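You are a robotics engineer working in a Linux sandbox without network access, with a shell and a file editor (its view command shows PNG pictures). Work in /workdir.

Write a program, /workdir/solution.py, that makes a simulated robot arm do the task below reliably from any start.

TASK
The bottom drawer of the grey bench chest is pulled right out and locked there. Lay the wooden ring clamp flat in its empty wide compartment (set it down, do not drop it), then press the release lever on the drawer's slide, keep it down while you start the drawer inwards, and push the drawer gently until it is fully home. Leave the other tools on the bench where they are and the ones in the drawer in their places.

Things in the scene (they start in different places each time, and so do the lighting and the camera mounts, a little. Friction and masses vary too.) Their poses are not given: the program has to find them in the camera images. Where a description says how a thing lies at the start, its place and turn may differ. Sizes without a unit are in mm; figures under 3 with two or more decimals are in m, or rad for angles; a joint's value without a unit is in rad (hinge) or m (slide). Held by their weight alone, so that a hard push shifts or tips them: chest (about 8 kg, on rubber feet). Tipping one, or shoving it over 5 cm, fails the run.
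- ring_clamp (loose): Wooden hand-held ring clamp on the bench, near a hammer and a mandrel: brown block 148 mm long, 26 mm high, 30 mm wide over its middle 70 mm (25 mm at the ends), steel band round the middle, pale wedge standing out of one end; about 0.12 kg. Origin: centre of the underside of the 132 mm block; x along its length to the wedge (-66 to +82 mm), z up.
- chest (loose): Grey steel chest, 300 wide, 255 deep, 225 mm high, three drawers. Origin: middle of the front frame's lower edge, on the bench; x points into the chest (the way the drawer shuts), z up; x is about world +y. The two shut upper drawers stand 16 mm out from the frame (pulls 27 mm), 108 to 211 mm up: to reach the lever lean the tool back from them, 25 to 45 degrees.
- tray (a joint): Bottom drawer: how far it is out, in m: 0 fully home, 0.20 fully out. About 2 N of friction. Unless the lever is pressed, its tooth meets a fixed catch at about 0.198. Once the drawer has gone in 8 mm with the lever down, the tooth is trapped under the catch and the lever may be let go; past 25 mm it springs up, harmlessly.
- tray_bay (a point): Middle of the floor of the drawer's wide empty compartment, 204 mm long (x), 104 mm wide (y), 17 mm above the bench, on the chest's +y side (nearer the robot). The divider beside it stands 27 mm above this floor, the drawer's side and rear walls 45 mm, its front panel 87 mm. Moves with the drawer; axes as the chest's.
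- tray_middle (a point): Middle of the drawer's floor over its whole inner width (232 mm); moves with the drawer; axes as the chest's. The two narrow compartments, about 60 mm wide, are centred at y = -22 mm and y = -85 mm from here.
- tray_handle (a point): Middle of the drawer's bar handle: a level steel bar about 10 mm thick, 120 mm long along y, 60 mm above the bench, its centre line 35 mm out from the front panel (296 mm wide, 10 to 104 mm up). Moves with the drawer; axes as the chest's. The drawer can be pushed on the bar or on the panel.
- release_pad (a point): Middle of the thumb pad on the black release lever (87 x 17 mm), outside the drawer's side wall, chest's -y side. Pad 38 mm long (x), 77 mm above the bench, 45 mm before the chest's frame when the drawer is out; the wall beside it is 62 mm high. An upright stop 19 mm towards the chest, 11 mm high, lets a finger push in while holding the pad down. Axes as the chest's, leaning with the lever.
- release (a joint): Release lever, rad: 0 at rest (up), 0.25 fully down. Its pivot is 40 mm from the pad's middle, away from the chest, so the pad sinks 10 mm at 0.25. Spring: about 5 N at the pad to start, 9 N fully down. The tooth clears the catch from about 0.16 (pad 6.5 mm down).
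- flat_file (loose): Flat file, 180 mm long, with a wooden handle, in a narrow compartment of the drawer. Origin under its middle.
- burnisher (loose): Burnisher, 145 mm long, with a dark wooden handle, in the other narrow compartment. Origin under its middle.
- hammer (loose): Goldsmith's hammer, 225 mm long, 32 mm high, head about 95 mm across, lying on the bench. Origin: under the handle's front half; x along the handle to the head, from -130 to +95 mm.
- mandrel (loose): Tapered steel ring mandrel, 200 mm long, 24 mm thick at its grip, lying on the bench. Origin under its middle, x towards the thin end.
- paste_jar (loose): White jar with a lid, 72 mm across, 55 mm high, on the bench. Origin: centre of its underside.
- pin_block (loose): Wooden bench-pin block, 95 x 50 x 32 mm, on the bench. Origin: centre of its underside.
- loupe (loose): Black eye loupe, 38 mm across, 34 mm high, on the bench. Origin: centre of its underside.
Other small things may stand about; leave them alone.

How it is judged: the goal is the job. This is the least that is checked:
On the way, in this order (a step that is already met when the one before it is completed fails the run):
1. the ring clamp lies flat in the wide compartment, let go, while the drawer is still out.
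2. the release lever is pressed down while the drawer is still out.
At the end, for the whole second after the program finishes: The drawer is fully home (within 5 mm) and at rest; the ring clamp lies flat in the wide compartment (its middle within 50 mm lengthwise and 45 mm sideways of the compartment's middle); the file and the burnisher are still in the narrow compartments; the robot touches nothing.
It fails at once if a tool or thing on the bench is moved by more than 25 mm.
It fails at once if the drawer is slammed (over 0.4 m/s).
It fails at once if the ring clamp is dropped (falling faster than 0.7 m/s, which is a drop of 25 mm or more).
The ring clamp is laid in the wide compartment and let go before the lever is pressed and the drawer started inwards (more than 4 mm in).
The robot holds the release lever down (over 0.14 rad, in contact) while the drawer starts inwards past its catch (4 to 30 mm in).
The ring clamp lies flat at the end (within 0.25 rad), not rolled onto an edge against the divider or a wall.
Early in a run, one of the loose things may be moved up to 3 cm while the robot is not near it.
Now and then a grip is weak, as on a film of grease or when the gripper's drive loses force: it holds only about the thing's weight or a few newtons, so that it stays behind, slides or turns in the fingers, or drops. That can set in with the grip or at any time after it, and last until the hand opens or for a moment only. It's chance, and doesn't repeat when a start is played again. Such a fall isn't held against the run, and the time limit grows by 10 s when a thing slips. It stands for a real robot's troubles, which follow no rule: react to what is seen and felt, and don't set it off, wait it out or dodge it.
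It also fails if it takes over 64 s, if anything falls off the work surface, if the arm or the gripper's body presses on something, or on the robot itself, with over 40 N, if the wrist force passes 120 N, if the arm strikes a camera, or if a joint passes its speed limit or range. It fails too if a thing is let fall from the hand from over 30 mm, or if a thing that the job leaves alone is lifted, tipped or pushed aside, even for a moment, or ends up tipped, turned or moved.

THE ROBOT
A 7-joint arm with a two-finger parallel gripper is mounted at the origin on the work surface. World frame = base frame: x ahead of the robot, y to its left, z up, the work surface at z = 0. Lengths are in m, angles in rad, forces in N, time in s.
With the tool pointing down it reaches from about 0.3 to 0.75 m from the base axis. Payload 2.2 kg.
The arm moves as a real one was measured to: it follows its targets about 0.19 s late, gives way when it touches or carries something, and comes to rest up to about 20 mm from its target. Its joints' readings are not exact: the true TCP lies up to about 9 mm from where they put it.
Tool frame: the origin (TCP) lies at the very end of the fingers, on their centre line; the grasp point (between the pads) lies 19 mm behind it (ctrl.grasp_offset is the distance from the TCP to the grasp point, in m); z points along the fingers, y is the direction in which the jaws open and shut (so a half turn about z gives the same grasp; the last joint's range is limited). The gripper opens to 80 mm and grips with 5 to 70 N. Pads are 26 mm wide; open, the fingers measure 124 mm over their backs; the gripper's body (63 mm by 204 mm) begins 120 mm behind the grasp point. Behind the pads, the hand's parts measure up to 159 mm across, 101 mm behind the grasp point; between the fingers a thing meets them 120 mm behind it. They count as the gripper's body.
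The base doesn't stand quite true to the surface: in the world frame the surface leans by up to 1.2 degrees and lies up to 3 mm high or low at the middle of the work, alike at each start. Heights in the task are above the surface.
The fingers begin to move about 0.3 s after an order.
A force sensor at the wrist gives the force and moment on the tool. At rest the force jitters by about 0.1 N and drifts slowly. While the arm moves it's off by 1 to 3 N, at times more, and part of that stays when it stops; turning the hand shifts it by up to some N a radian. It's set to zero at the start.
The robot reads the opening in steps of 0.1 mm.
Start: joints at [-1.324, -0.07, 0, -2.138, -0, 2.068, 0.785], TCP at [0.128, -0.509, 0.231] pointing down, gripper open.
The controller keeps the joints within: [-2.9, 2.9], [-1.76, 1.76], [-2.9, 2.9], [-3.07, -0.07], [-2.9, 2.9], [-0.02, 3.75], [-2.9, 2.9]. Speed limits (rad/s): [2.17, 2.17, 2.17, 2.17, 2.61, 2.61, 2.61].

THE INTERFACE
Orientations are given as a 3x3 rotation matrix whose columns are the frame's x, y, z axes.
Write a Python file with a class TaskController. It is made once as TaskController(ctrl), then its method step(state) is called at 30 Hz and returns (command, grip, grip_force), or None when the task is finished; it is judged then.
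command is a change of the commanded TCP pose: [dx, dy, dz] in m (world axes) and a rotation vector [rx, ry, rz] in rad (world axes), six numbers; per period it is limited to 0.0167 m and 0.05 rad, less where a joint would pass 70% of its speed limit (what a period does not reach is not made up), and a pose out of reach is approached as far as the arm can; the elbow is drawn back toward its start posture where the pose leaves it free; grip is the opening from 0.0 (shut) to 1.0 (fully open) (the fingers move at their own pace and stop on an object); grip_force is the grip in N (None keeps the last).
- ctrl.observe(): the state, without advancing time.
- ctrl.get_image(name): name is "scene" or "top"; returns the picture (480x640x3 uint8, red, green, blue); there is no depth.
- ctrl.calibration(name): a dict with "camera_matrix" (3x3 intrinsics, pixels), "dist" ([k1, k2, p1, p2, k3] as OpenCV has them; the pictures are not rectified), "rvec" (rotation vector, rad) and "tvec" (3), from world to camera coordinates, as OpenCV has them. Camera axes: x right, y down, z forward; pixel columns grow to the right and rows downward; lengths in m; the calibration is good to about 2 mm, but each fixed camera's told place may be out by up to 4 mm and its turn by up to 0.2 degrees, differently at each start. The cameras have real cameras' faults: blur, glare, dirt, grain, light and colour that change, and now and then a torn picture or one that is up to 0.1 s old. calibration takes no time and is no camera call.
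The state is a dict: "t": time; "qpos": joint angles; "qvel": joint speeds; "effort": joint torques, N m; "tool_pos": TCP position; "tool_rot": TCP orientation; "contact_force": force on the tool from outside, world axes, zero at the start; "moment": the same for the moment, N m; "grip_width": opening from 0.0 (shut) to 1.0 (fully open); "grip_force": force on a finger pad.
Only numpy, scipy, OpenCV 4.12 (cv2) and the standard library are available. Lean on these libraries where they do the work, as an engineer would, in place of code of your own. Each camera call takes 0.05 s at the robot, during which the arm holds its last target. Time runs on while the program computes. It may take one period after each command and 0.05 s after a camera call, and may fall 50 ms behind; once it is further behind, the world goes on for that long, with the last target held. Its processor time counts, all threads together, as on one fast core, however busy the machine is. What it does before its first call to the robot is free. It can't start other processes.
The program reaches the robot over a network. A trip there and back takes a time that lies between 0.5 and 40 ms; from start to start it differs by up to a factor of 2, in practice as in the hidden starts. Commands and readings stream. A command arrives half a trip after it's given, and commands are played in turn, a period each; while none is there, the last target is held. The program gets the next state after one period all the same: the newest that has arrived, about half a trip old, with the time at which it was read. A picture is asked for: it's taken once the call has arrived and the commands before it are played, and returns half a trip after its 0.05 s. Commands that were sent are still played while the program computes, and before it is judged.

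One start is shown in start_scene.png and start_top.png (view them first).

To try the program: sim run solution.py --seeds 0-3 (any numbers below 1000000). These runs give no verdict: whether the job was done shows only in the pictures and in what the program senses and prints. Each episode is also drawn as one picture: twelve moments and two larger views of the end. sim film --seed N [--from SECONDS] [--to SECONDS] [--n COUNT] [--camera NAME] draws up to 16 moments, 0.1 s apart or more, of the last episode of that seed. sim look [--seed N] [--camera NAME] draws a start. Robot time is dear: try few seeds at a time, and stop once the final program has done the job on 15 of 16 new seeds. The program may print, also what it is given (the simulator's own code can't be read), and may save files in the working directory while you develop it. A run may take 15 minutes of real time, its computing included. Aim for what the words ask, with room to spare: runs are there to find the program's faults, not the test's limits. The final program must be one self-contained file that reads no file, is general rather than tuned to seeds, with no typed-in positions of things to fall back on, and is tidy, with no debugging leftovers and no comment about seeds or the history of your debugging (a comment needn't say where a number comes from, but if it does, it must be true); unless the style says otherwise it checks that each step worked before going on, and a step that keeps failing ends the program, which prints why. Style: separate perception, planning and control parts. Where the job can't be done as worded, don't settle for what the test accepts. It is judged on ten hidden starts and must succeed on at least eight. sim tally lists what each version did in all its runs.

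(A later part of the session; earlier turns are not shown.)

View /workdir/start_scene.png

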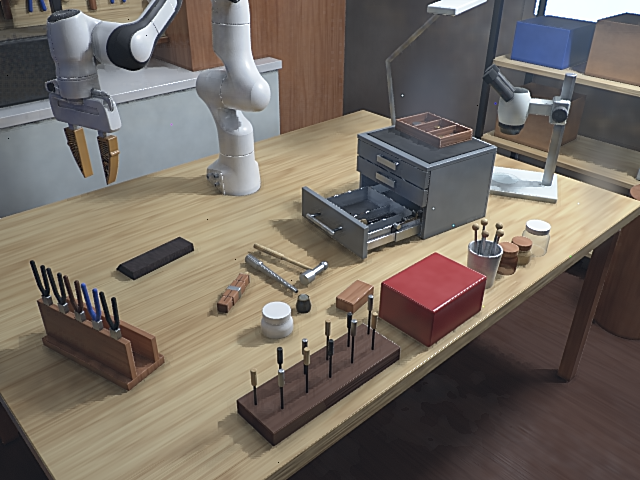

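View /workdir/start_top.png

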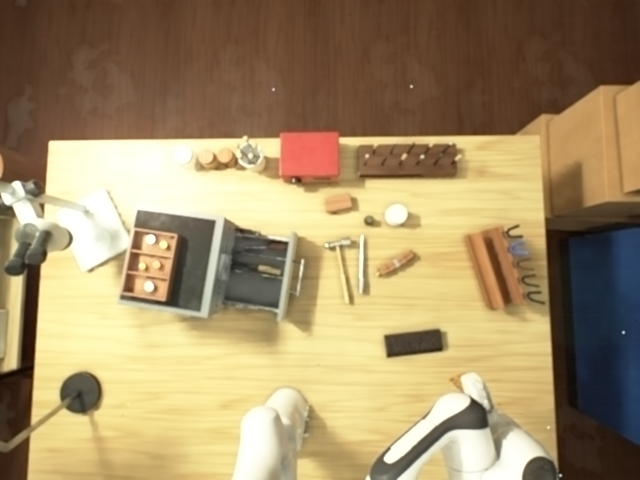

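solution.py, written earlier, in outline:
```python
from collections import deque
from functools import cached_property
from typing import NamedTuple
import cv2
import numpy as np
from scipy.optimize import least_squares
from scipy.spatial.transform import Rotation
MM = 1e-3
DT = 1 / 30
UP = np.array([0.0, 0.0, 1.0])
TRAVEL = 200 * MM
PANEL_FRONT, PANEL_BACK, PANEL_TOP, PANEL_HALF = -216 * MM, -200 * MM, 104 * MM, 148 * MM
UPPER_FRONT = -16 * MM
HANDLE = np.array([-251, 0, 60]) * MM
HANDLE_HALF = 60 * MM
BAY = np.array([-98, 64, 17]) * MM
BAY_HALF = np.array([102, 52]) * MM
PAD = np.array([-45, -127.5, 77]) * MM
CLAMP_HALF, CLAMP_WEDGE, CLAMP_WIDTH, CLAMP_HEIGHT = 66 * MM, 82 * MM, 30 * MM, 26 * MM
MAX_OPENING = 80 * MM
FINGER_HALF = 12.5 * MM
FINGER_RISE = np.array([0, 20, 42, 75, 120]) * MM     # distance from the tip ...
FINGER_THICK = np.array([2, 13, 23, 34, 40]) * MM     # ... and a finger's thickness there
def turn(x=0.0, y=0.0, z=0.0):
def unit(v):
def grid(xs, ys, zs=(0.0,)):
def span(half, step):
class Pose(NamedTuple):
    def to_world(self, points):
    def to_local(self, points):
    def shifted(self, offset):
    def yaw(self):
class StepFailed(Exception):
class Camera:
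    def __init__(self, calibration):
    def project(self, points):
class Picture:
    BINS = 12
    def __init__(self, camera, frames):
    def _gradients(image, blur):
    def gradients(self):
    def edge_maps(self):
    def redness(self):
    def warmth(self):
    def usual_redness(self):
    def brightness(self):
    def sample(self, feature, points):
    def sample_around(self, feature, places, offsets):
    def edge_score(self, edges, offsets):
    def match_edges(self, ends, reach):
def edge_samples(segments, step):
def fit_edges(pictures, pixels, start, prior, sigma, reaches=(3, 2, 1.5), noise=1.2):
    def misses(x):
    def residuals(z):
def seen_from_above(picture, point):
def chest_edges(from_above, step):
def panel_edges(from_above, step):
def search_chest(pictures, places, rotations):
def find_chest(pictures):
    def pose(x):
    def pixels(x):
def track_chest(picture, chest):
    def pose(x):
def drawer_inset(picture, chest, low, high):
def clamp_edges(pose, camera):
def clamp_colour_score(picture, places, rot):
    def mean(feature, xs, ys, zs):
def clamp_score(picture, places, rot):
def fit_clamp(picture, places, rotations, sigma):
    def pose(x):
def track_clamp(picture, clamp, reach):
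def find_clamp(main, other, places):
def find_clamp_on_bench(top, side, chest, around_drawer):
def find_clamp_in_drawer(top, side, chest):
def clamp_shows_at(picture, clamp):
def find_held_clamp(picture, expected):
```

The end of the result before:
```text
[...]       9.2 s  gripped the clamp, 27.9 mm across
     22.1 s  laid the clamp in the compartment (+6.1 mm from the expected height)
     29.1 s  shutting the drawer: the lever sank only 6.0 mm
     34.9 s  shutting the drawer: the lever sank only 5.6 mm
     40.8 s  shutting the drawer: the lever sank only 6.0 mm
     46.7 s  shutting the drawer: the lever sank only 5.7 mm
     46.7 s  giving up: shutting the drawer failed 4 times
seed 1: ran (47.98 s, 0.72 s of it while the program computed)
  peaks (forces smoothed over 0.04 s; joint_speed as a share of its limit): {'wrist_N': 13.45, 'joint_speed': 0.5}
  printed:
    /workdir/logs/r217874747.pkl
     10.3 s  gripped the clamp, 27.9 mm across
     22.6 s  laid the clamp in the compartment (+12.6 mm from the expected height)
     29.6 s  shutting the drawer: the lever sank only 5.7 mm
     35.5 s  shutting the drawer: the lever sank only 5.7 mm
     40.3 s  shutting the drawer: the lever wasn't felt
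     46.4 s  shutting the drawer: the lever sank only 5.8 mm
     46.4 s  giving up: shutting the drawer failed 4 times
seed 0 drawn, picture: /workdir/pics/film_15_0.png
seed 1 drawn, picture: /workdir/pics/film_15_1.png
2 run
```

```bash
cd /workdir; cat > lg.py <<'E'
import sys,pickle
from solution import *
np.set_printoptions(suppress=True,precision=1,linewidth=190,sign=' ')
def load(k):
    import glob
    return pickle.load(open(glob.glob('logs/*%s.pkl'%k)[0],'rb'))
if __name__=='__main__':
    d=load(sys.argv[1]);ch=Pose(*d['chest']);a,b,n=float(sys.argv[2]),float(sys.argv[3]),int(sys.argv[4])
    for t,p,R,g,gR,tr,F,w,off,q,gf in [l for l in d['L'] if a<=l[0]<=b][::n]:
        print('%.2f'%t,ch.to_local(p+off)*1e3,'err',(p-g)@ch.rot*1e3,'trim',tr[:3]@ch.rot*1e3,'rot',np.degrees(rotation_between(gR,R)),'F',F@ch.rot,'w%.1f %.0f'%(w*1e3,gf),off*1e3)
E
python3 lg.py 715 0 30 5
```

View /workdir/pics/film_15_0.png

```text
0.00 [-728.7  350.1  234. ] err [ 0.  0.  0.] trim [ 0.  0.  0.] rot [ 0.  0.  0.] F [ 0.  0.  0.] w80.0 0 [ 0.  0.  0.]
1.03 [-728.7  350.1  234. ] err [-5.9  5.7  1.7] trim [ 0. -0. -0.] rot [ 0.   0.  -1.5] F [ 0. -0.  0.] w80.0 0 [ 0.  0.  0.]
1.20 [-727.6  349.   233.2] err [-21.4  20.6   5.7] trim [ 0.2 -0.2 -0. ] rot [ 0.1  0.  -5.5] F [ 0.   0.4  0.1] w80.0 0 [ 0.  0.  0.]
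1.37 [-718.5  338.7  227.8] err [-37.5  34.5   7.5] trim [ 0.2 -0.2 -0. ] rot [ 0.7  0.3 -9.4] F [ 0.4  1.3 -0.4] w70.8 0 [ 0.  0.  0.]
1.53 [-699.   316.9  220.1] err [-49.9  43.6   9. ] trim [ 0.2 -0.2 -0. ] rot [  1.2   0.8 -12.3] F [-0.1  2.  -0.3] w57.2 0 [ 0.  0.  0.]
1.70 [-670.9  287.8  212.1] err [-58.6  49.9  11.5] trim [ 0.2 -0.2 -0. ] rot [  1.1   1.2 -14.4] F [-0.4  1.9  0. ] w56.0 0 [ 0.  0.  0.]
1.87 [-635.8  253.7  202.9] err [-63.1  54.1  13.7] trim [ 0.2 -0.2 -0. ] rot [  0.8   1.5 -15.7] F [-0.5  2.1  0.1] w56.0 0 [ 0.  0.  0.]
2.03 [-595.8  216.2  192.3] err [-63.8  55.7  14.8] trim [ 0.2 -0.2 -0. ] rot [  0.6   1.5 -16.3] F [-0.1  2.4  0.3] w56.0 0 [ 0.  0.  0.]
2.20 [-554.   177.8  181.1] err [-61.6  55.5  14.9] trim [ 0.2 -0.2 -0. ] rot [  0.4   1.4 -16.2] F [-1.5  4.6 -0.1] w56.0 0 [ 0.  0.  0.]
2.37 [-512.   141.7  172. ] err [-56.3  54.9  16.5] trim [ 0.2 -0.2 -0. ] rot [ -0.1   1.2 -15.4] F [-1.4  5.1 -0.4] w56.0 0 [ 0.  0.  0.]
2.53 [-472.3  107.8  163.5] err [-48.5  51.8  17.1] trim [ 0.2 -0.2 -0. ] rot [ -0.5   0.9 -13.8] F [-2.3  6.6  0.5] w56.0 0 [ 0.  0.  0.]
2.70 [-435.2   78.4  152.5] err [-36.6  46.7  13.3] trim [ 0.2 -0.2 -0. ] rot [ -0.3   0.6 -11.6] F [-1.9  5.6 -1. ] w56.0 0 [ 0.  0.  0.]
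2.87 [-404.5   51.7  144. ] err [-22.5  36.    9.5] trim [ 0.2 -0.2 -0. ] rot [ 0.2  0.4 -8.7] F [-3.5  5.4 -0. ] w56.0 0 [ 0.  0.  0.]
3.03 [-383.9   31.5  137.7] err [-7.8 21.5  5. ] trim [ 0.2 -0.2 -0. ] rot [ 0.5  0.3 -4.9] F [-3.8  5.1  0.7] w56.0 0 [ 0.  0.  0.]
3.20 [-372.5   19.5  133.3] err [  3.7   9.5  12.5] trim [-0.9 -1.3 -0. ] rot [ 0.7  0.4 -1.9] F [-3.9  5.7 -0.2] w56.0 0 [ 0.  0.  0.]
3.37 [-370.3   15.1  128.9] err [  6.    5.1  31.1] trim [-3.9 -3.4 -0.2] rot [ 0.6  0.3 -1. ] F [-4.4  6.3  0.5] w56.0 0 [ 0.  0.  0.]
3.53 [-374.9   11.4  115.2] err [  1.5   1.3  32.9] trim [-5.5 -4.5 -0.2] rot [ 0.4  0.1 -0.6] F [-4.1  5.5 -0.1] w56.0 0 [ 0.  0.  0.]
3.70 [-378.5    9.6   92.9] err [-2.2 -0.4 11.2] trim [-5.1 -4.4 -0.2] rot [ 0.5  0.2 -0.2] F [-4.7  6.  -0.5] w56.0 0 [ 0.  0.  0.]
3.87 [-378.7    9.9   79.6] err [-2.3 -0.2 -2.1] trim [-4.  -4.3 -0. ] rot [ 0.8  0.5 -0. ] F [-4.5  5.9 -0.9] w56.0 0 [ 0.  0.  0.]
4.03 [-377.5    8.9   78.5] err [-1.2 -1.2 -3.2] trim [-3.3 -4.   1.5] rot [ 0.7  0.4  0.2] F [-4.1  6.3  0.4] w56.0 0 [ 0.  0.  0.]
4.20 [-376.2    7.9   78.5] err [ 0.1 -2.2 -3.2] trim [-3.2 -3.2  2.9] rot [ 0.6  0.4  0.4] F [-4.2  5.9  0. ] w56.0 0 [ 0.  0.  0.]
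4.61 [-372.4    6.4   82.6] err [-0.1 -3.1  2. ] trim [-3.2 -2.1  4. ] rot [ 0.3  0.2  0.5] F [-4.3  6.1 -0. ] w56.0 0 [ 0.8  4.4  2.6]
4.78 [-372.9    6.4   82.7] err [ 1.1 -3.4 18.3] trim [-3.  -0.9  4.1] rot [ 0.3  0.2  0.5] F [-4.5  6.   0.1] w56.0 0 [ 0.8  4.4  2.6]
4.94 [-374.     8.    78.5] err [ 1.8 -2.2 31.7] trim [-2.4  0.2  4.1] rot [ 0.1 -0.1  0.4] F [-4.1  5.7  0.8] w56.0 0 [ 0.8  4.4  2.6]
5.11 [-375.2   11.6   64.1] err [  1.2   1.3  23.3] trim [-1.8 -0.   4. ] rot [-0.1 -0.3  0.5] F [-4.5  6.8 -0.4] w56.0 0 [ 0.8  4.4  2.6]
5.28 [-375.7   14.1   48.4] err [ 0.7  3.8  7.7] trim [-1.7 -1.4  2.9] rot [ 0.1 -0.   0.5] F [-4.9  6.  -0.8] w56.0 0 [ 0.8  4.4  2.6]
5.44 [-375.1   14.6   42.9] err [ 1.3  4.3  2.2] trim [-2.1 -3.1  1.9] rot [ 0.2  0.1  0.4] F [-4.4  6.1 -0.2] w56.0 0 [ 0.8  4.4  2.6]
5.61 [-374.7   13.8   42.8] err [ 1.7  3.5  2.1] trim [-2.8 -4.7  1.1] rot [ 0.   0.   0.4] F [-4.2  6.  -0. ] w56.0 0 [ 0.8  4.4  2.6]
5.78 [-375.    13.    43.1] err [ 1.4  2.7  2.4] trim [-3.5 -6.   0.2] rot [-0.1 -0.   0.3] F [-4.4  6.   0. ] w56.0 0 [ 0.8  4.4  2.6]
5.94 [-376.    11.9   42.9] err [ 0.5  1.6  2.2] trim [-3.8 -6.8 -0.8] rot [-0.2 -0.   0.3] F [-4.4  5.8 -0.1] w56.0 0 [ 0.8  4.4  2.6]
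6.11 [-376.9   11.    41.9] err [-0.4  0.7  1.1] trim [-3.8 -7.2 -1.4] rot [-0.2 -0.   0.2] F [-4.2  6.  -0.2] w56.0 0 [ 0.8  4.4  2.6]
6.28 [-377.4   10.3   40.7] err [-1.  0. -0.] trim [-3.4 -7.3 -1.6] rot [-0.2  0.   0.2] F [-4.3  6.  -0.3] w56.0 0 [ 0.8  4.4  2.6]
6.44 [-377.6   10.    40. ] err [-1.1 -0.3  5.1] trim [-3.  -7.3 -1.6] rot [-0.3  0.1  0.2] F [-4.2  6.  -0.2] w56.0 0 [ 0.8  4.4  2.6]
6.61 [-377.6    9.6   38.1] err [-1.1 -0.7  9. ] trim [-2.5 -7.  -1.6] rot [-0.3  0.   0.2] F [-4.3  6.1  0.1] w56.0 0 [ 0.8  4.4  2.6]
6.78 [-377.3    9.4   32.8] err [-0.8 -1.   9.6] trim [-2.1 -6.7 -1.6] rot [-0.3  0.   0.2] F [-4.4  6.2 -0.1] w56.0 0 [ 0.8  4.4  2.6]
6.94 [-377.1    9.6   26.3] err [-0.6 -0.8  8.9] trim [-1.8 -6.3 -1.6] rot [-0.3  0.1  0.2] F [-4.2  6.   0.1] w56.0 0 [ 0.8  4.4  2.6]
7.11 [-377.     9.8   20.2] err [-0.5 -0.6  8.6] trim [-1.6 -6.  -1.6] rot [-0.2  0.1  0.2] F [-4.   6.2  0.2] w56.0 0 [ 0.8  4.4  2.6]
7.28 [-377.     9.9   14.5] err [-0.4 -0.5  8.8] trim [-1.4 -5.8 -1.6] rot [-0.2  0.1  0.2] F [-4.3  5.9 -0.3] w56.0 0 [ 0.8  4.4  2.6]
7.44 [-377.    10.1    8.8] err [-0.3 -0.3  8.9] trim [-1.2 -5.7 -1.6] rot [-0.2  0.1  0.2] F [-4.2  6.1 -0.3] w56.0 0 [ 0.8  4.4  2.6]
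7.61 [-376.5   10.6    2.9] err [ 0.   0.  -0.4] trim [-1.1 -5.6 -1.6] rot [-0.2  0.   0.2] F [-2.8  9.  11.3] w56.0 7 [ 0.2  4.9  2. ]
7.78 [-376.6   10.4    3.2] err [-0.   0.  -3.5] trim [-1.1 -5.6 -1.6] rot [-0.2 -0.   0.1] F [-2.8  9.3  6.5] w56.0 3 [ 0.2  4.9  2. ]
7.94 [-376.7   10.3    3.4] err [-0.1 -0.1 -3.3] trim [-1.  -5.5 -0.8] rot [-0.3 -0.   0.1] F [-3.   8.   3.8] w56.0 2 [ 0.2  4.9  2. ]
8.11 [-376.7   10.2    3.5] err [-0.1 -0.2 -3.3] trim [-1.  -5.4  0.5] rot [-0.3 -0.   0.2] F [-3.   7.8  3.4] w56.0 2 [ 0.2  4.9  2. ]
8.28 [-377.1    9.7    3.8] err [-0.5 -0.7 -2.9] trim [-0.9 -5.3  1.7] rot [-0.3 -0.1  0.1] F [-3.9  6.1  0.4] w56.0 0 [ 0.2  4.9  2. ]
8.44 [-378.1    8.8    4.4] err [-1.5 -1.6 -2.3] trim [-0.4 -4.8  2.8] rot [-0.4 -0.2 -0.1] F [-4.4  6.2  0. ] w56.0 0 [ 0.2  4.9  2. ]
8.61 [-378.3    8.3    4.7] err [-1.7 -2.  -2. ] trim [ 0.3 -4.   3.6] rot [-0.3 -0.2 -0.2] F [-4.4  6.  -0.1] w56.0 0 [ 0.2  4.9  2. ]
8.78 [-377.7    8.2    4.7] err [-1.2 -2.2 -2. ] trim [ 0.9 -3.1  4.5] rot [-0.3 -0.2 -0.3] F [-4.3  5.7 -0.2] w56.0 0 [ 0.2  4.9  2. ]
8.94 [-377.2    8.     4.7] err [-0.6 -2.4 -2. ] trim [ 1.3 -2.2  5.3] rot [-0.3 -0.2 -0.3] F [-4.3  6.  -0.1] w46.8 0 [ 0.2  4.9  2. ]
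9.11 [-376.9    7.8    4.9] err [-0.3 -2.5 -1.9] trim [ 1.4 -1.1  6.1] rot [-0.2 -0.3 -0.4] F [-4.4  6.4 -0.2] w30.5 0 [ 0.2  4.9  2. ]
9.28 [-376.9    7.7    4.9] err [-0.3 -2.6 -2.7] trim [ 1.6 -0.   6.9] rot [-0.2 -0.3 -0.5] F [-4.2  6.  -0.7] w27.9 30 [ 0.2  4.9  2. ]
9.44 [-377.     7.7    5. ] err [ -0.5  -2.6 -10.9] trim [ 1.7  1.1  7.8] rot [-0.2 -0.3 -0.5] F [-4.2  6.2 -1.3] w27.9 30 [ 0.2  4.9  2. ]
9.61 [-377.5    7.1    7.9] err [ -1.   -3.2 -18.6] trim [ 2.1  2.3  8.6] rot [-0.3 -0.4 -0.6] F [-4.5  5.6 -1.5] w27.9 30 [ 0.2  4.9  2. ]
9.78 [-377.9    7.3   17.6] err [ -1.4  -3.  -14.1] trim [ 2.5  3.6  8.6] rot [-0.3 -0.3 -0.6] F [-4.3  6.  -1.6] w27.9 30 [ 0.2  4.9  2. ]
9.94 [-378.1    7.1   29. ] err [ -1.7  -3.2 -16.8] trim [ 3.2  4.9  9.2] rot [-0.3 -0.3 -0.5] F [-4.1  6.  -1.1] w27.9 30 [ 0.2  4.9  2. ]
10.11 [-377.5    8.5   36.9] err [ -1.3  -1.8 -41.6] trim [ 3.8  6.   9.2] rot [-0.3 -0.2 -0.4] F [-4.3  5.8 -2. ] w27.9 30 [ 0.2  4.9  2. ]
10.28 [-376.9   11.7   55.4] err [ -0.9   1.5 -60. ] trim [ 3.8  6.1  9.2] rot [-0.2  0.3 -0.3] F [-4.8  6.7 -2.7] w27.9 30 [ 0.2  4.9  2. ]
10.44 [-377.2   12.6   91.3] err [ -1.3   2.4 -51. ] trim [ 3.8  6.1  9.2] rot [-0.3  0.4 -0.3] F [-3.4  6.4 -1.7] w27.9 30 [ 0.2  4.9  2. ]
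10.61 [-377.4   12.3  130.1] err [ -2.7   1.9 -17.6] trim [ 4.1  5.7  9.2] rot [-0.6  0.1 -0.7] F [-5.   5.6 -0.3] w27.9 30 [ 0.2  4.9  2. ]
10.78 [-376.6   13.1  151.5] err [-14.5  -0.2   4. ] trim [ 5.2  4.8  8.7] rot [-0.7 -0.3 -4.6] F [-4.9  6.8  0.1] w27.9 30 [ 0.2  4.9  2. ]
10.94 [-371.    13.2  153.1] err [-32.4  -5.3   5.9] trim [ 5.2  4.8  8.7] rot [-0.6 -0.2 -9.9] F [-5.6  5.6 -1.4] w27.9 30 [ 0.2  4.9  2. ]
11.11 [-354.2   15.2  148.6] err [-46.8 -10.4   1.7] trim [ 5.2  4.8  8.7] rot [ -0.3   0.4 -14.2] F [-6.6  5.8 -1.9] w27.9 30 [ 0.2  4.9  2. ]
11.28 [-325.7   20.   146.2] err [-53.8 -13.6  -0.2] trim [ 5.2  4.8  8.7] rot [ -0.1   0.9 -17. ] F [-6.4  6.4 -1.1] w27.9 30 [ 0.2  4.9  2. ]
11.44 [-289.7   27.2  146.8] err [-54.3 -14.6   0.8] trim [ 5.2  4.8  8.7] rot [ -0.    1.1 -18.2] F [-7.8  5.6 -2.6] w27.9 30 [ 0.2  4.9  2. ]
11.61 [-251.6   36.4  147.8] err [-50.4 -13.1   2.1] trim [ 5.2  4.8  8.7] rot [ -0.    1.2 -17.7] F [-8.1  5.9 -1.1] w27.9 30 [ 0.2  4.9  2. ]
11.78 [-215.2   46.1  148.2] err [-42.5  -9.9   2.9] trim [ 5.2  4.8  8.7] rot [ -0.    1.3 -15.5] F [-8.9  4.9 -0.8] w27.9 30 [ 0.2  4.9  2. ]
11.94 [-183.5   54.7  148.3] err [-30.4  -5.7   3.2] trim [ 5.2  4.8  8.7] rot [ -0.1   1.4 -11.7] F [-9.1  3.4 -1.5] w27.9 30 [ 0.2  4.9  2. ]
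12.11 [-159.6   61.3  148.2] err [-13.7  -0.7   3.2] trim [ 5.2  4.8  8.7] rot [-0.1  1.4 -6.3] F [-9.1  3.5 -1.3] w27.9 30 [ 0.2  4.9  2. ]
12.28 [-146.4   65.1  148.2] err [-0.4  3.   3.2] trim [ 5.   4.5  8.4] rot [-0.1  1.4 -1.8] F [-8.5  3.7 -1.5] w27.9 30 [ 0.2  4.9  2. ]
12.44 [-143.5   66.   148.1] err [ 2.4  3.9  3.1] trim [ 3.7  2.8  7.1] rot [-0.1  1.4 -0.5] F [-9.5  3.3 -1.3] w27.9 30 [ 0.2  4.9  2. ]
12.91 [-142.3   73.8  155. ] err [-5.5  4.6  4.7] trim [ 3.2  1.3  6. ] rot [-0.   1.2 -0.2] F [-9.8  2.9 -1.4] w27.9 30 [-8.   8.6  9.7]
13.07 [-140.9   72.9  154.8] err [-20.2   7.3  11.7] trim [ 3.2 -0.   5. ] rot [ 0.   1.  -0.1] F [-10.1   2.5  -1.3] w27.9 30 [-8.   8.6  9.7]
13.24 [-132.2   70.8  152.6] err [-26.4   8.4  16.1] trim [ 2.4 -1.   3.8] rot [ 0.1  0.3  0.7] F [-10.2   3.1  -1.2] w27.9 30 [-8.   8.6  9.7]
13.41 [-117.3   68.9  144.6] err [-14.8   7.2   9.6] trim [ 1.6 -2.1  2.5] rot [ 0.3 -0.   0.9] F [-9.3  2.8 -1.4] w27.9 30 [-8.   8.6  9.7]
13.57 [-107.1   68.8  135.9] err [-4.6  7.1  0.9] trim [ 2.3 -4.6  1.9] rot [ 0.4  0.1  0.9] F [-9.4  3.  -2. ] w27.9 30 [-8.   8.6  9.7]
13.74 [-105.3   67.   133.4] err [-2.7  5.4 -1.6] trim [ 3.3 -7.1  2.5] rot [ 0.5  0.2  0.7] F [-9.8  3.  -1.6] w27.9 30 [-8.   8.6  9.7]
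13.91 [-103.9   63.8  134.3] err [-1.4  2.1 -0.7] trim [ 4.1 -8.5  3. ] rot [ 0.6  0.1  0.4] F [-9.9  3.2 -1.3] w27.9 30 [-8.   8.6  9.7]
14.07 [-101.6   61.3  135.3] err [ 0.9 -0.4  3.1] trim [ 4.1 -8.7  3.1] rot [ 0.6 -0.1  0.2] F [-9.6  3.  -1.2] w27.9 30 [-8.   8.6  9.7]
14.24 [-100.1   60.8  134.9] err [ 2.4 -0.9 12.4] trim [ 3.3 -8.4  2.4] rot [ 0.7 -0.   0.1] F [-9.7  3.1 -1.1] w27.9 30 [-8.   8.6  9.7]
14.41 [-99.5  60.2 130.5] err [ 3.  -1.5 20.7] trim [ 2.1 -7.9  2.1] rot [ 0.7  0.  -0. ] F [-10.    2.8  -1. ] w27.9 30 [-8.   8.6  9.7]
14.57 [-99.9  58.3 120.1] err [ 2.6 -3.4 22.1] trim [ 0.9 -6.8  2.1] rot [ 0.6  0.1 -0.1] F [-9.9  2.9 -1.1] w27.9 30 [-8.   8.6  9.7]
14.74 [-101.2   58.5  106.1] err [ 1.3 -3.1 15.4] trim [ 0.2 -5.4  2.1] rot [ 0.5  0.2 -0.1] F [-10.    3.1  -1.6] w27.9 30 [-8.   8.6  9.7]
14.91 [-102.3   60.    94.6] err [-0.1 -1.7  6.8] trim [-0.1 -4.4  1.7] rot [ 0.3  0.3 -0.1] F [-10.2   3.3  -2.1] w27.9 30 [-8.   8.6  9.7]
15.07 [-102.6   61.    89.4] err [-2.2 -0.7 11.8] trim [-0.  -4.   1.4] rot [ 0.2  0.4 -0.1] F [-9.8  3.2 -1.2] w27.9 30 [-8.   8.6  9.7]
15.24 [-101.5   61.1   85. ] err [-3.3 -0.6 20.2] trim [ 0.  -3.8  1.4] rot [ 0.2  0.1 -0.1] F [-9.7  2.8 -1. ] w27.9 30 [-8.   8.6  9.7]
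15.41 [-99.5  61.9  74.4] err [-2.8  0.2 18.5] trim [-0.1 -3.7  1.4] rot [ 0.1 -0.1 -0.1] F [-10.1   3.1  -0.8] w27.9 30 [-8.   8.6  9.7]
15.57 [-97.6  63.   61.8] err [-1.1  1.3  6.9] trim [-0.1 -4.1  1.1] rot [ 0.  0. -0.] F [-10.2   3.1  -1.5] w27.9 30 [-8.   8.6  9.7]
15.74 [-97.   63.8  54.3] err [-0.5  2.1 -0.6] trim [-0.  -4.8  1. ] rot [ 0.   0.2 -0. ] F [-9.6  2.6 -1.6] w27.9 30 [-8.   8.6  9.7]
15.91 [-97.3  63.5  53.3] err [-0.8  1.8 -0.8] trim [ 0.3 -5.6  1.6] rot [ 0.   0.2 -0. ] F [-9.5  3.1 -1.5] w27.9 30 [-8.   8.6  9.7]
16.07 [-97.3  63.1  53.4] err [-0.8  1.4  3.5] trim [ 0.6 -6.3  1.6] rot [ 0.   0.1 -0. ] F [-9.6  3.1 -1.3] w27.9 30 [-8.   8.6  9.7]
16.24 [-97.   62.3  53. ] err [-0.5  0.6  7.2] trim [ 0.8 -6.7  1.6] rot [ 0. -0. -0.] F [-9.8  3.  -1.1] w27.9 30 [-8.   8.6  9.7]
16.41 [-96.7  61.8  49.8] err [-0.2  0.1  8.2] trim [ 1.  -6.8  1.6] rot [ 0.  -0.1 -0. ] F [-10.    3.3  -1.2] w27.9 30 [-8.   8.6  9.7]
16.57 [-96.7  61.9  45.1] err [-0.1  0.2  7.7] trim [ 1.  -6.8  1.6] rot [ 0.  -0.1 -0. ] F [-9.8  3.1 -1.5] w27.9 30 [-8.   8.6  9.7]
16.74 [-96.7  62.   40.6] err [-0.1  0.3  7.3] trim [ 1.1 -6.9  1.6] rot [-0. -0. -0.] F [-9.6  3.1 -1.4] w27.9 30 [-8.   8.6  9.7]
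16.91 [-96.7  62.   36.5] err [-0.   0.3  7.4] trim [ 1.1 -7.   1.6] rot [-0. -0. -0.] F [-10.    2.7  -1.3] w27.9 30 [-8.   8.6  9.7]
17.07 [-96.7  62.   32.4] err [-0.   0.2  7.5] trim [ 1.1 -7.1  1.6] rot [-0. -0. -0.] F [-9.8  2.8 -1. ] w27.9 30 [-8.   8.6  9.7]
17.24 [-96.8  62.   28.3] err [-0.1  0.2  7.5] trim [ 1.2 -7.2  1.6] rot [-0. -0. -0.] F [-9.9  3.2 -0.5] w27.9 30 [-8.   8.6  9.7]
17.41 [-96.5  60.8  27.6] err [ 0.2 -1.   8. ] trim [ 1.1 -7.1  1.6] rot [ 0.  -0.2 -0. ] F [-10.2   4.    3.1] w29.3 6 [-8.   8.6  9.7]
17.57 [-96.4  60.3  27.6] err [ 0.3 -1.4  9.2] trim [ 1.  -6.5  1.6] rot [ 0.  -0.3 -0. ] F [-10.3   4.4   3.5] w29.3 6 [-8.   8.6  9.7]
17.74 [-96.4  60.3  27.6] err [ 0.3 -1.4 10. ] trim [ 0.9 -5.9  1.6] rot [-0.  -0.3 -0. ] F [-10.4   4.6   4.3] w29.3 6 [-8.   8.6  9.7]
17.91 [-96.4  60.3  27.6] err [ 0.3 -1.4 10.7] trim [ 0.8 -5.4  1.6] rot [-0.  -0.3 -0. ] F [-10.3   4.6   4.8] w29.3 6 [-8.   8.6  9.7]
18.07 [-96.4  60.3  27.5] err [ 0.3 -1.4 11.1] trim [ 0.7 -4.8  1.6] rot [-0.  -0.3  0. ] F [-10.2   4.5   5.3] w29.3 6 [-8.   8.6  9.7]
18.24 [-96.4  60.3  27.5] err [ 0.3 -1.4 11.5] trim [ 0.6 -4.2  1.6] rot [-0.  -0.3  0. ] F [-10.3   4.5   5.5] w29.3 6 [-8.   8.6  9.7]
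18.41 [-96.4  60.4  27.5] err [ 0.3 -1.4 11.7] trim [ 0.5 -3.6  1.6] rot [-0.1 -0.3  0. ] F [-10.2   4.5   5.8] w29.3 6 [-8.   8.6  9.7]
18.57 [-96.4  60.4  27.5] err [ 0.3 -1.4 11.9] trim [ 0.4 -3.   1.6] rot [-0.1 -0.3  0. ] F [-10.2   4.5   6.1] w29.3 6 [-8.   8.6  9.7]
18.74 [-96.4  60.4  27.5] err [ 0.3 -1.4 12. ] trim [ 0.3 -2.5  1.6] rot [-0.1 -0.3  0. ] F [-10.2   4.5   6.1] w29.3 6 [-8.   8.6  9.7]
18.91 [-96.4  60.4  27.5] err [ 0.3 -1.4 12.1] trim [ 0.2 -1.9  1.6] rot [-0.1 -0.3  0. ] F [-10.1   4.5   6.2] w29.3 6 [-8.   8.6  9.7]
19.07 [-96.7  60.9  26.2] err [ 0.  -0.8 11.8] trim [ 0.2 -1.4  1.6] rot [-0.1 -0.2  0. ] F [-10.1   3.1   2. ] w29.3 7 [-8.   8.6  9.7]
19.24 [-96.9  60.6  25.3] err [-0.2 -1.2 11. ] trim [ 0.2 -1.   1.6] rot [-0.1 -0.3  0. ] F [-9.5  3.6  6.2] w29.3 9 [-8.   8.6  9.7]
19.41 [-96.9  60.4  25.3] err [-0.  -0.2  0.1] trim [ 0.2 -1.   1.6] rot [-0.1 -0.3  0. ] F [-9.7  3.8  4.9] w28.4 25 [-8.   8.6  9.7]
19.57 [-96.9  59.   26.1] err [-0.  -1.5  0.8] trim [ 0.2 -0.5  1.3] rot [-0.1 -0.4 -0. ] F [-9.5  2.8  1.5] w28.3 25 [-8.   8.6  9.7]
19.74 [-97.   59.   26.1] err [-0.2 -1.6  0.8] trim [ 0.3  0.2  1. ] rot [-0.1 -0.4 -0.1] F [-9.6  3.6  2.8] w34.4 1 [-8.   8.6  9.7]
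19.91 [-97.   59.   26.1] err [-0.1 -1.5  0.8] trim [ 0.3  0.8  0.7] rot [-0.1 -0.4 -0. ] F [-9.7  3.6  2.9] w43.5 1 [-8.   8.6  9.7]
20.07 [-97.   59.   26.1] err [-0.1 -1.5 -0.4] trim [ 0.4  1.5  0.3] rot [-0.1 -0.4 -0. ] F [-9.7  3.5  3. ] w44.0 1 [-8.   8.6  9.7]
20.24 [-96.9  59.   26.1] err [ -0.1  -1.5 -10.3] trim [ 0.4  2.1  0.3] rot [-0.1 -0.4 -0. ] F [-9.7  3.6  3. ] w44.0 1 [-8.   8.6  9.7]
20.41 [-97.1  59.7  26.9] err [ -0.3  -0.8 -22.1] trim [ 0.5  2.7  0.4] rot [-0.1 -0.3 -0. ] F [-9.5  3.1 -0.4] w44.0 0 [-8.   8.6  9.7]
20.57 [-97.4  60.5  33.4] err [ -0.7   0.  -21.8] trim [ 0.7  2.7  0.4] rot [-0.2 -0.1 -0. ] F [-9.8  3.  -0.5] w44.0 0 [-8.   8.6  9.7]
20.74 [-97.5  59.6  44.7] err [  1.5  -1.  -23.4] trim [ 0.9  2.9  2.4] rot [-0.3 -0.2 -0. ] F [-9.9  3.5 -0.2] w44.0 0 [-8.   8.6  9.7]
20.91 [-98.3  60.   53.6] err [  5.7  -1.  -43.3] trim [ 1.6  3.3  2.5] rot [-0.4 -0.1 -0.1] F [-9.8  3.3 -1.3] w44.0 0 [-8.   8.6  9.7]
21.07 [-101.6   60.3   72.2] err [  7.8  -1.1 -55. ] trim [ 1.9  3.3  2.6] rot [-0.6  0.3 -0.4] F [-9.9  2.5 -1. ] w44.0 0 [-8.   8.6  9.7]
21.24 [-105.9   58.9  103.6] err [  6.5  -2.7 -40.8] trim [ 1.9  3.3  2.6] rot [-0.7  0.3 -0.6] F [-9.8  2.2  0.1] w44.0 0 [-8.   8.6  9.7]
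21.41 [-109.7   58.8  133.3] err [  2.8  -2.9 -11.7] trim [ 1.8  4.5  2.6] rot [-0.6 -0.1 -0.7] F [-9.   2.9  1.1] w44.0 0 [-8.   8.6  9.7]
21.57 [-111.2   59.7  145.8] err [ 1.4 -2.   0.8] trim [ 1.3  5.4  2.3] rot [-0.6 -0.5 -0.6] F [-9.6  3.2  0.4] w44.0 0 [-8.   8.6  9.7]
21.74 [-111.7   60.6  145.7] err [ 0.8 -1.1  0.7] trim [ 0.9  6.   1.6] rot [-0.6 -0.4 -0.4] F [-9.6  2.9 -0.3] w44.0 0 [-8.   8.6  9.7]
21.91 [-112.6   61.8  144.6] err [-0.1  0.1 -0.4] trim [ 0.8  6.2  1.5] rot [-0.6 -0.2 -0.2] F [-9.8  2.9  0.1] w44.0 0 [-8.   8.6  9.7]
22.07 [-113.    62.3  144.2] err [-0.5  0.6 -1.2] trim [ 1.   6.   1.8] rot [-0.5 -0.1 -0.1] F [-9.7  3.1 -0.1] w44.0 0 [-8.   8.6  9.7]
22.49 [-113.    62.3  144.1] err [-2.1  5.6 -2.1] trim [ 1.2  5.7  2.3] rot [-1.4 -0.1 -0.1] F [-9.6  3.  -0.1] w44.0 0 [-8.   8.6  9.7]
22.66 [-112.1   62.6  144.1] err [-10.2  32.3  -0.5] trim [ 1.3  5.3  2.9] rot [-6.5  0.3 -0.1] F [-9.4  3.5 -0.4] w44.0 0 [-8.   8.6  9.7]
22.82 [-105.5   55.8  147.2] err [-17.4  66.1   5. ] trim [ 1.3  5.3  2.9] rot [-11.4   0.7  -0.1] F [-8.8  4.1 -0.7] w31.6 0 [-8.   8.6  9.7]
22.99 [-92.8  27.1 151.6] err [-20.   82.9  12.2] trim [ 1.3  5.3  2.9] rot [-13.5   0.5  -0.4] F [-9.   5.  -0.9] w15.2 0 [-8.   8.6  9.7]
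23.16 [-79.7 -14.  150.9] err [-20.8  82.5  14. ] trim [ 1.3  5.3  2.9] rot [-13.3   0.5  -0.6] F [-8.7  4.1 -1.2] w11.1 0 [-8.   8.6  9.7]
23.32 [-69.9 -57.6 145.8] err [-19.8  65.2  10.4] trim [ 1.3  5.3  2.9] rot [-10.5   0.8  -0.7] F [-8.9  2.8 -2.1] w11.0 0 [-8.   8.6  9.7]
23.49 [-62.2 -94.2 137.4] err [-13.9  33.5   2.4] trim [ 1.3  5.3  2.9] rot [-5.   0.9 -0.6] F [-8.   2.4 -3. ] w11.0 0 [-8.   8.6  9.7]
23.66 [ -58.5 -114.5  128.6] err [-10.1  13.3  -6.4] trim [ 2.8  4.9  4.3] rot [-1.9  1.  -0.4] F [-8.9  2.7 -3.9] w11.0 0 [-8.   8.6  9.7]
23.82 [ -55.  -119.8  127.4] err [-6.7  7.9 -7.7] trim [ 6.   1.7  7.6] rot [-1.2  0.9 -0.2] F [-8.4  2.4 -3.4] w11.0 0 [-8.   8.6  9.7]
23.99 [ -49.4 -122.9  132.4] err [-1.1  4.8 -2.6] trim [ 7.3 -0.7  9.6] rot [-0.8  0.4  0.2] F [-8.3  3.1 -3.2] w11.0 0 [-8.   8.6  9.7]
24.16 [ -45.8 -125.8  136.8] err [ 2.5  2.   1.7] trim [ 6.8 -2.   9.5] rot [-0.4 -0.1  0.4] F [-8.   2.9 -2.8] w11.0 0 [-8.   8.6  9.7]
24.32 [ -45.2 -127.3  139.2] err [ 3.2  0.5  4.1] trim [ 5.5 -2.4  8.1] rot [-0.  -0.2  0.3] F [-8.4  2.9 -2.6] w11.0 0 [-8.   8.6  9.7]
24.49 [ -46.  -127.7  139.8] err [ 2.4  0.1  4.8] trim [ 4.3 -2.4  6.2] rot [ 0.3 -0.2  0.1] F [-8.4  3.1 -3. ] w11.0 0 [-8.   8.6  9.7]
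24.66 [ -48.6 -135.3  131.6] err [ 1.5  0.1  4.3] trim [ 3.5 -2.5  4.4] rot [ 0.6 -0.1 -0. ] F [-7.9  3.2 -2.9] w11.0 0 [-0.4  6.4  2.4]
25.07 [ -48.4 -134.8  129.8] err [-3.3 -1.6 12.2] trim [ 2.9 -2.7  3.4] rot [ 1.   0.2 -0.2] F [-8.2  3.1 -3. ] w11.0 0 [-0.4  6.4  2.4]
25.23 [ -45.6 -133.4  127.6] err [-7.4 -3.2 23.5] trim [ 1.7 -3.1  2.4] rot [ 1.2  0.4 -0.2] F [-9.   2.9 -2.4] w11.0 0 [-0.4  6.4  2.4]
25.40 [ -39.8 -132.2  116.8] err [-4.2 -3.2 17.8] trim [ 0.1 -3.6  1.4] rot [ 1.2  0.7 -0.2] F [-8.1  3.1 -2.6] w11.0 0 [-0.4  6.4  2.4]
25.57 [ -34.5 -131.2  103.3] err [ 1.  -2.2  4.2] trim [-0.9 -3.   0.1] rot [ 1.   0.9  0. ] F [-8.1  2.9 -4. ] w11.0 0 [-0.4  6.4  2.4]
25.73 [ -34.  -131.5   98.6] err [ 1.6 -2.5 -0.4] trim [-1.8 -2.2  0.1] rot [ 0.9  0.8  0. ] F [-8.   3.3 -2.9] w11.0 0 [-0.4  6.4  2.4]
25.90 [ -35.7 -132.5   98.5] err [-0.1 -3.5 -0.5] trim [-2.  -0.9  0.4] rot [ 0.8  0.6 -0. ] F [-8.2  3.1 -3. ] w11.0 0 [-0.4  6.4  2.4]
26.07 [ -36.6 -132.7   97.9] err [-1.  -3.7 -1.1] trim [-1.7  0.6  0.8] rot [ 0.7  0.4 -0.1] F [-8.3  3.  -2.6] w11.0 0 [-0.4  6.4  2.4]
26.23 [ -36.1 -132.2   96.9] err [-0.6 -3.2 -2.2] trim [-1.4  2.1  1.5] rot [ 0.6  0.3 -0. ] F [-8.4  3.1 -3.1] w11.0 0 [-0.4  6.4  2.4]
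26.40 [ -35.1 -131.5   96. ] err [ 0.4 -2.5 -3.1] trim [-1.4  3.2  2.7] rot [ 0.5  0.3  0. ] F [-8.5  3.  -3.2] w11.0 0 [-0.4  6.4  2.4]
26.57 [ -34.7 -130.6   96.4] err [ 0.8 -1.6 -2.7] trim [-1.7  4.1  3.9] rot [ 0.5  0.2  0.1] F [-8.4  3.1 -3.2] w11.0 0 [-0.4  6.4  2.4]
26.73 [ -34.9 -129.7   97.9] err [ 0.6 -0.7  3. ] trim [-2.   4.5  3.9] rot [ 0.4  0.   0.2] F [-8.5  3.1 -3.1] w11.0 0 [-0.4  6.4  2.4]
26.90 [ -35.5 -128.9   97.5] err [ 0.1  0.1  6.8] trim [-2.1  4.6  3.9] rot [ 0.3 -0.   0.1] F [-8.4  3.  -3.1] w11.0 0 [-0.4  6.4  2.4]
27.07 [ -36.1 -127.3   94.6] err [-0.5  1.7  8. ] trim [-2.   4.2  3.9] rot [ 0.1  0.  -0.1] F [-8.2  2.7 -3.2] w11.0 0 [-0.4  6.4  2.4]
27.23 [ -36.4 -125.9   92. ] err [-0.8  3.1  9.6] trim [-1.7  3.1  3.9] rot [-0.1  0.  -0.1] F [-8.   2.9 -3.3] w11.0 0 [-0.4  6.4  2.4]
27.40 [ -36.5 -125.1   89.9] err [-0.9  3.9 11.7] trim [-1.3  1.6  3.9] rot [-0.2 -0.  -0.1] F [-8.2  2.9 -2.9] w11.0 0 [-0.4  6.4  2.4]
27.57 [ -36.5 -125.2   86.5] err [-0.9  3.8 12.5] trim [-0.9 -0.   3.9] rot [-0.3 -0.  -0.1] F [-8.1  3.  -2.7] w11.0 0 [-0.4  6.4  2.4]
27.73 [ -36.3 -125.1   83. ] err [-0.6  3.9 13.1] trim [-0.6 -1.7  3.9] rot [-0.2 -0.  -0.1] F [-8.6  3.1 -0.6] w11.0 1 [-0.4  6.4  2.4]
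27.90 [ -36.3 -126.1   82.3] err [-0.6  2.8 16.4] trim [-0.4 -3.1  3.9] rot [-0.2 -0.2 -0.2] F [-8.4  1.  -0.7] w11.0 3 [-0.4  6.4  2.4]
28.07 [ -35.7 -128.3   80.2] err [-0.   0.6 18.2] trim [-0.2 -3.5  3.9] rot [-0.1 -0.3 -0.2] F [-8.7  3.2  1.3] w11.1 7 [-0.4  6.4  2.4]
28.23 [ -35.2 -128.5   78.1] err [  0.6   0.4  19.3] trim [-0.3 -3.7  3.9] rot [ 0.1 -0.2 -0.2] F [-9.3  4.4  3.4] w11.2 8 [-0.4  6.4  2.4]
28.40 [ -35.2 -128.6   77.8] err [  0.6   0.4  21.5] trim [-0.5 -3.9  3.9] rot [ 0.2 -0.2 -0.2] F [-9.2  4.6  4.4] w11.2 8 [-0.4  6.4  2.4]
28.57 [ -35.2 -128.7   77.2] err [  0.6   0.3  23.1] trim [-0.7 -4.   3.9] rot [ 0.3 -0.1 -0.1] F [-9.7  5.1  5.8] w11.2 9 [-0.4  6.4  2.4]
28.73 [ -35.2 -128.7   77. ] err [  0.6   0.3  24.6] trim [-0.9 -4.2  3.9] rot [ 0.3 -0.1 -0.1] F [-9.5  5.3  6.6] w11.2 9 [-0.4  6.4  2.4]
28.90 [ -35.1 -128.7   76.8] err [  0.6   0.3  25.8] trim [-1.1 -4.3  3.9] rot [ 0.3 -0.1  0. ] F [-9.7  5.6  7.4] w11.2 9 [-0.4  6.4  2.4]
29.07 [ -35.2 -128.7   76.7] err [-0.   0.  -0.6] trim [-1.2 -4.4  3.9] rot [ 0.4 -0.1  0.1] F [-9.8  5.8  8.1] w11.2 9 [-0.4  6.4  2.4]
29.23 [ -35.2 -129.1   77.2] err [ -0.1  -0.4 -17.4] trim [-1.2 -4.3  4.1] rot [ 0.3 -0.3  0.2] F [-9.7  7.4  3.3] w11.2 9 [-0.4  6.4  2.4]
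29.40 [ -36.3 -129.2   83. ] err [ -1.4  -0.4 -39.7] trim [-1.  -4.2  4.1] rot [-0.4 -0.4  0.8] F [-8.6  6.5 -6. ] w11.1 5 [-0.4  6.4  2.4]
29.57 [ -36.2 -134.9   99.5] err [ -1.3  -6.1 -44. ] trim [-0.7 -4.   4.1] rot [-0.7 -0.9  0.4] F [-8.3  3.  -3.8] w11.0 0 [-0.4  6.4  2.4]
29.73 [ -34.8 -139.2  128.7] err [  3.3 -10.3 -14.4] trim [-0.6 -0.7  4.1] rot [-0.6 -1.2  0.2] F [-7.9  3.  -2.7] w11.0 0 [-0.4  6.4  2.4]
29.90 [ -35.1 -139.5  146.5] err [ 12.  -10.4  11.1] trim [-0.8  2.6  3.7] rot [-0.5 -1.5  0.1] F [-7.6  2.7 -2.2] w11.0 0 [-0.4  6.4  2.4]
```

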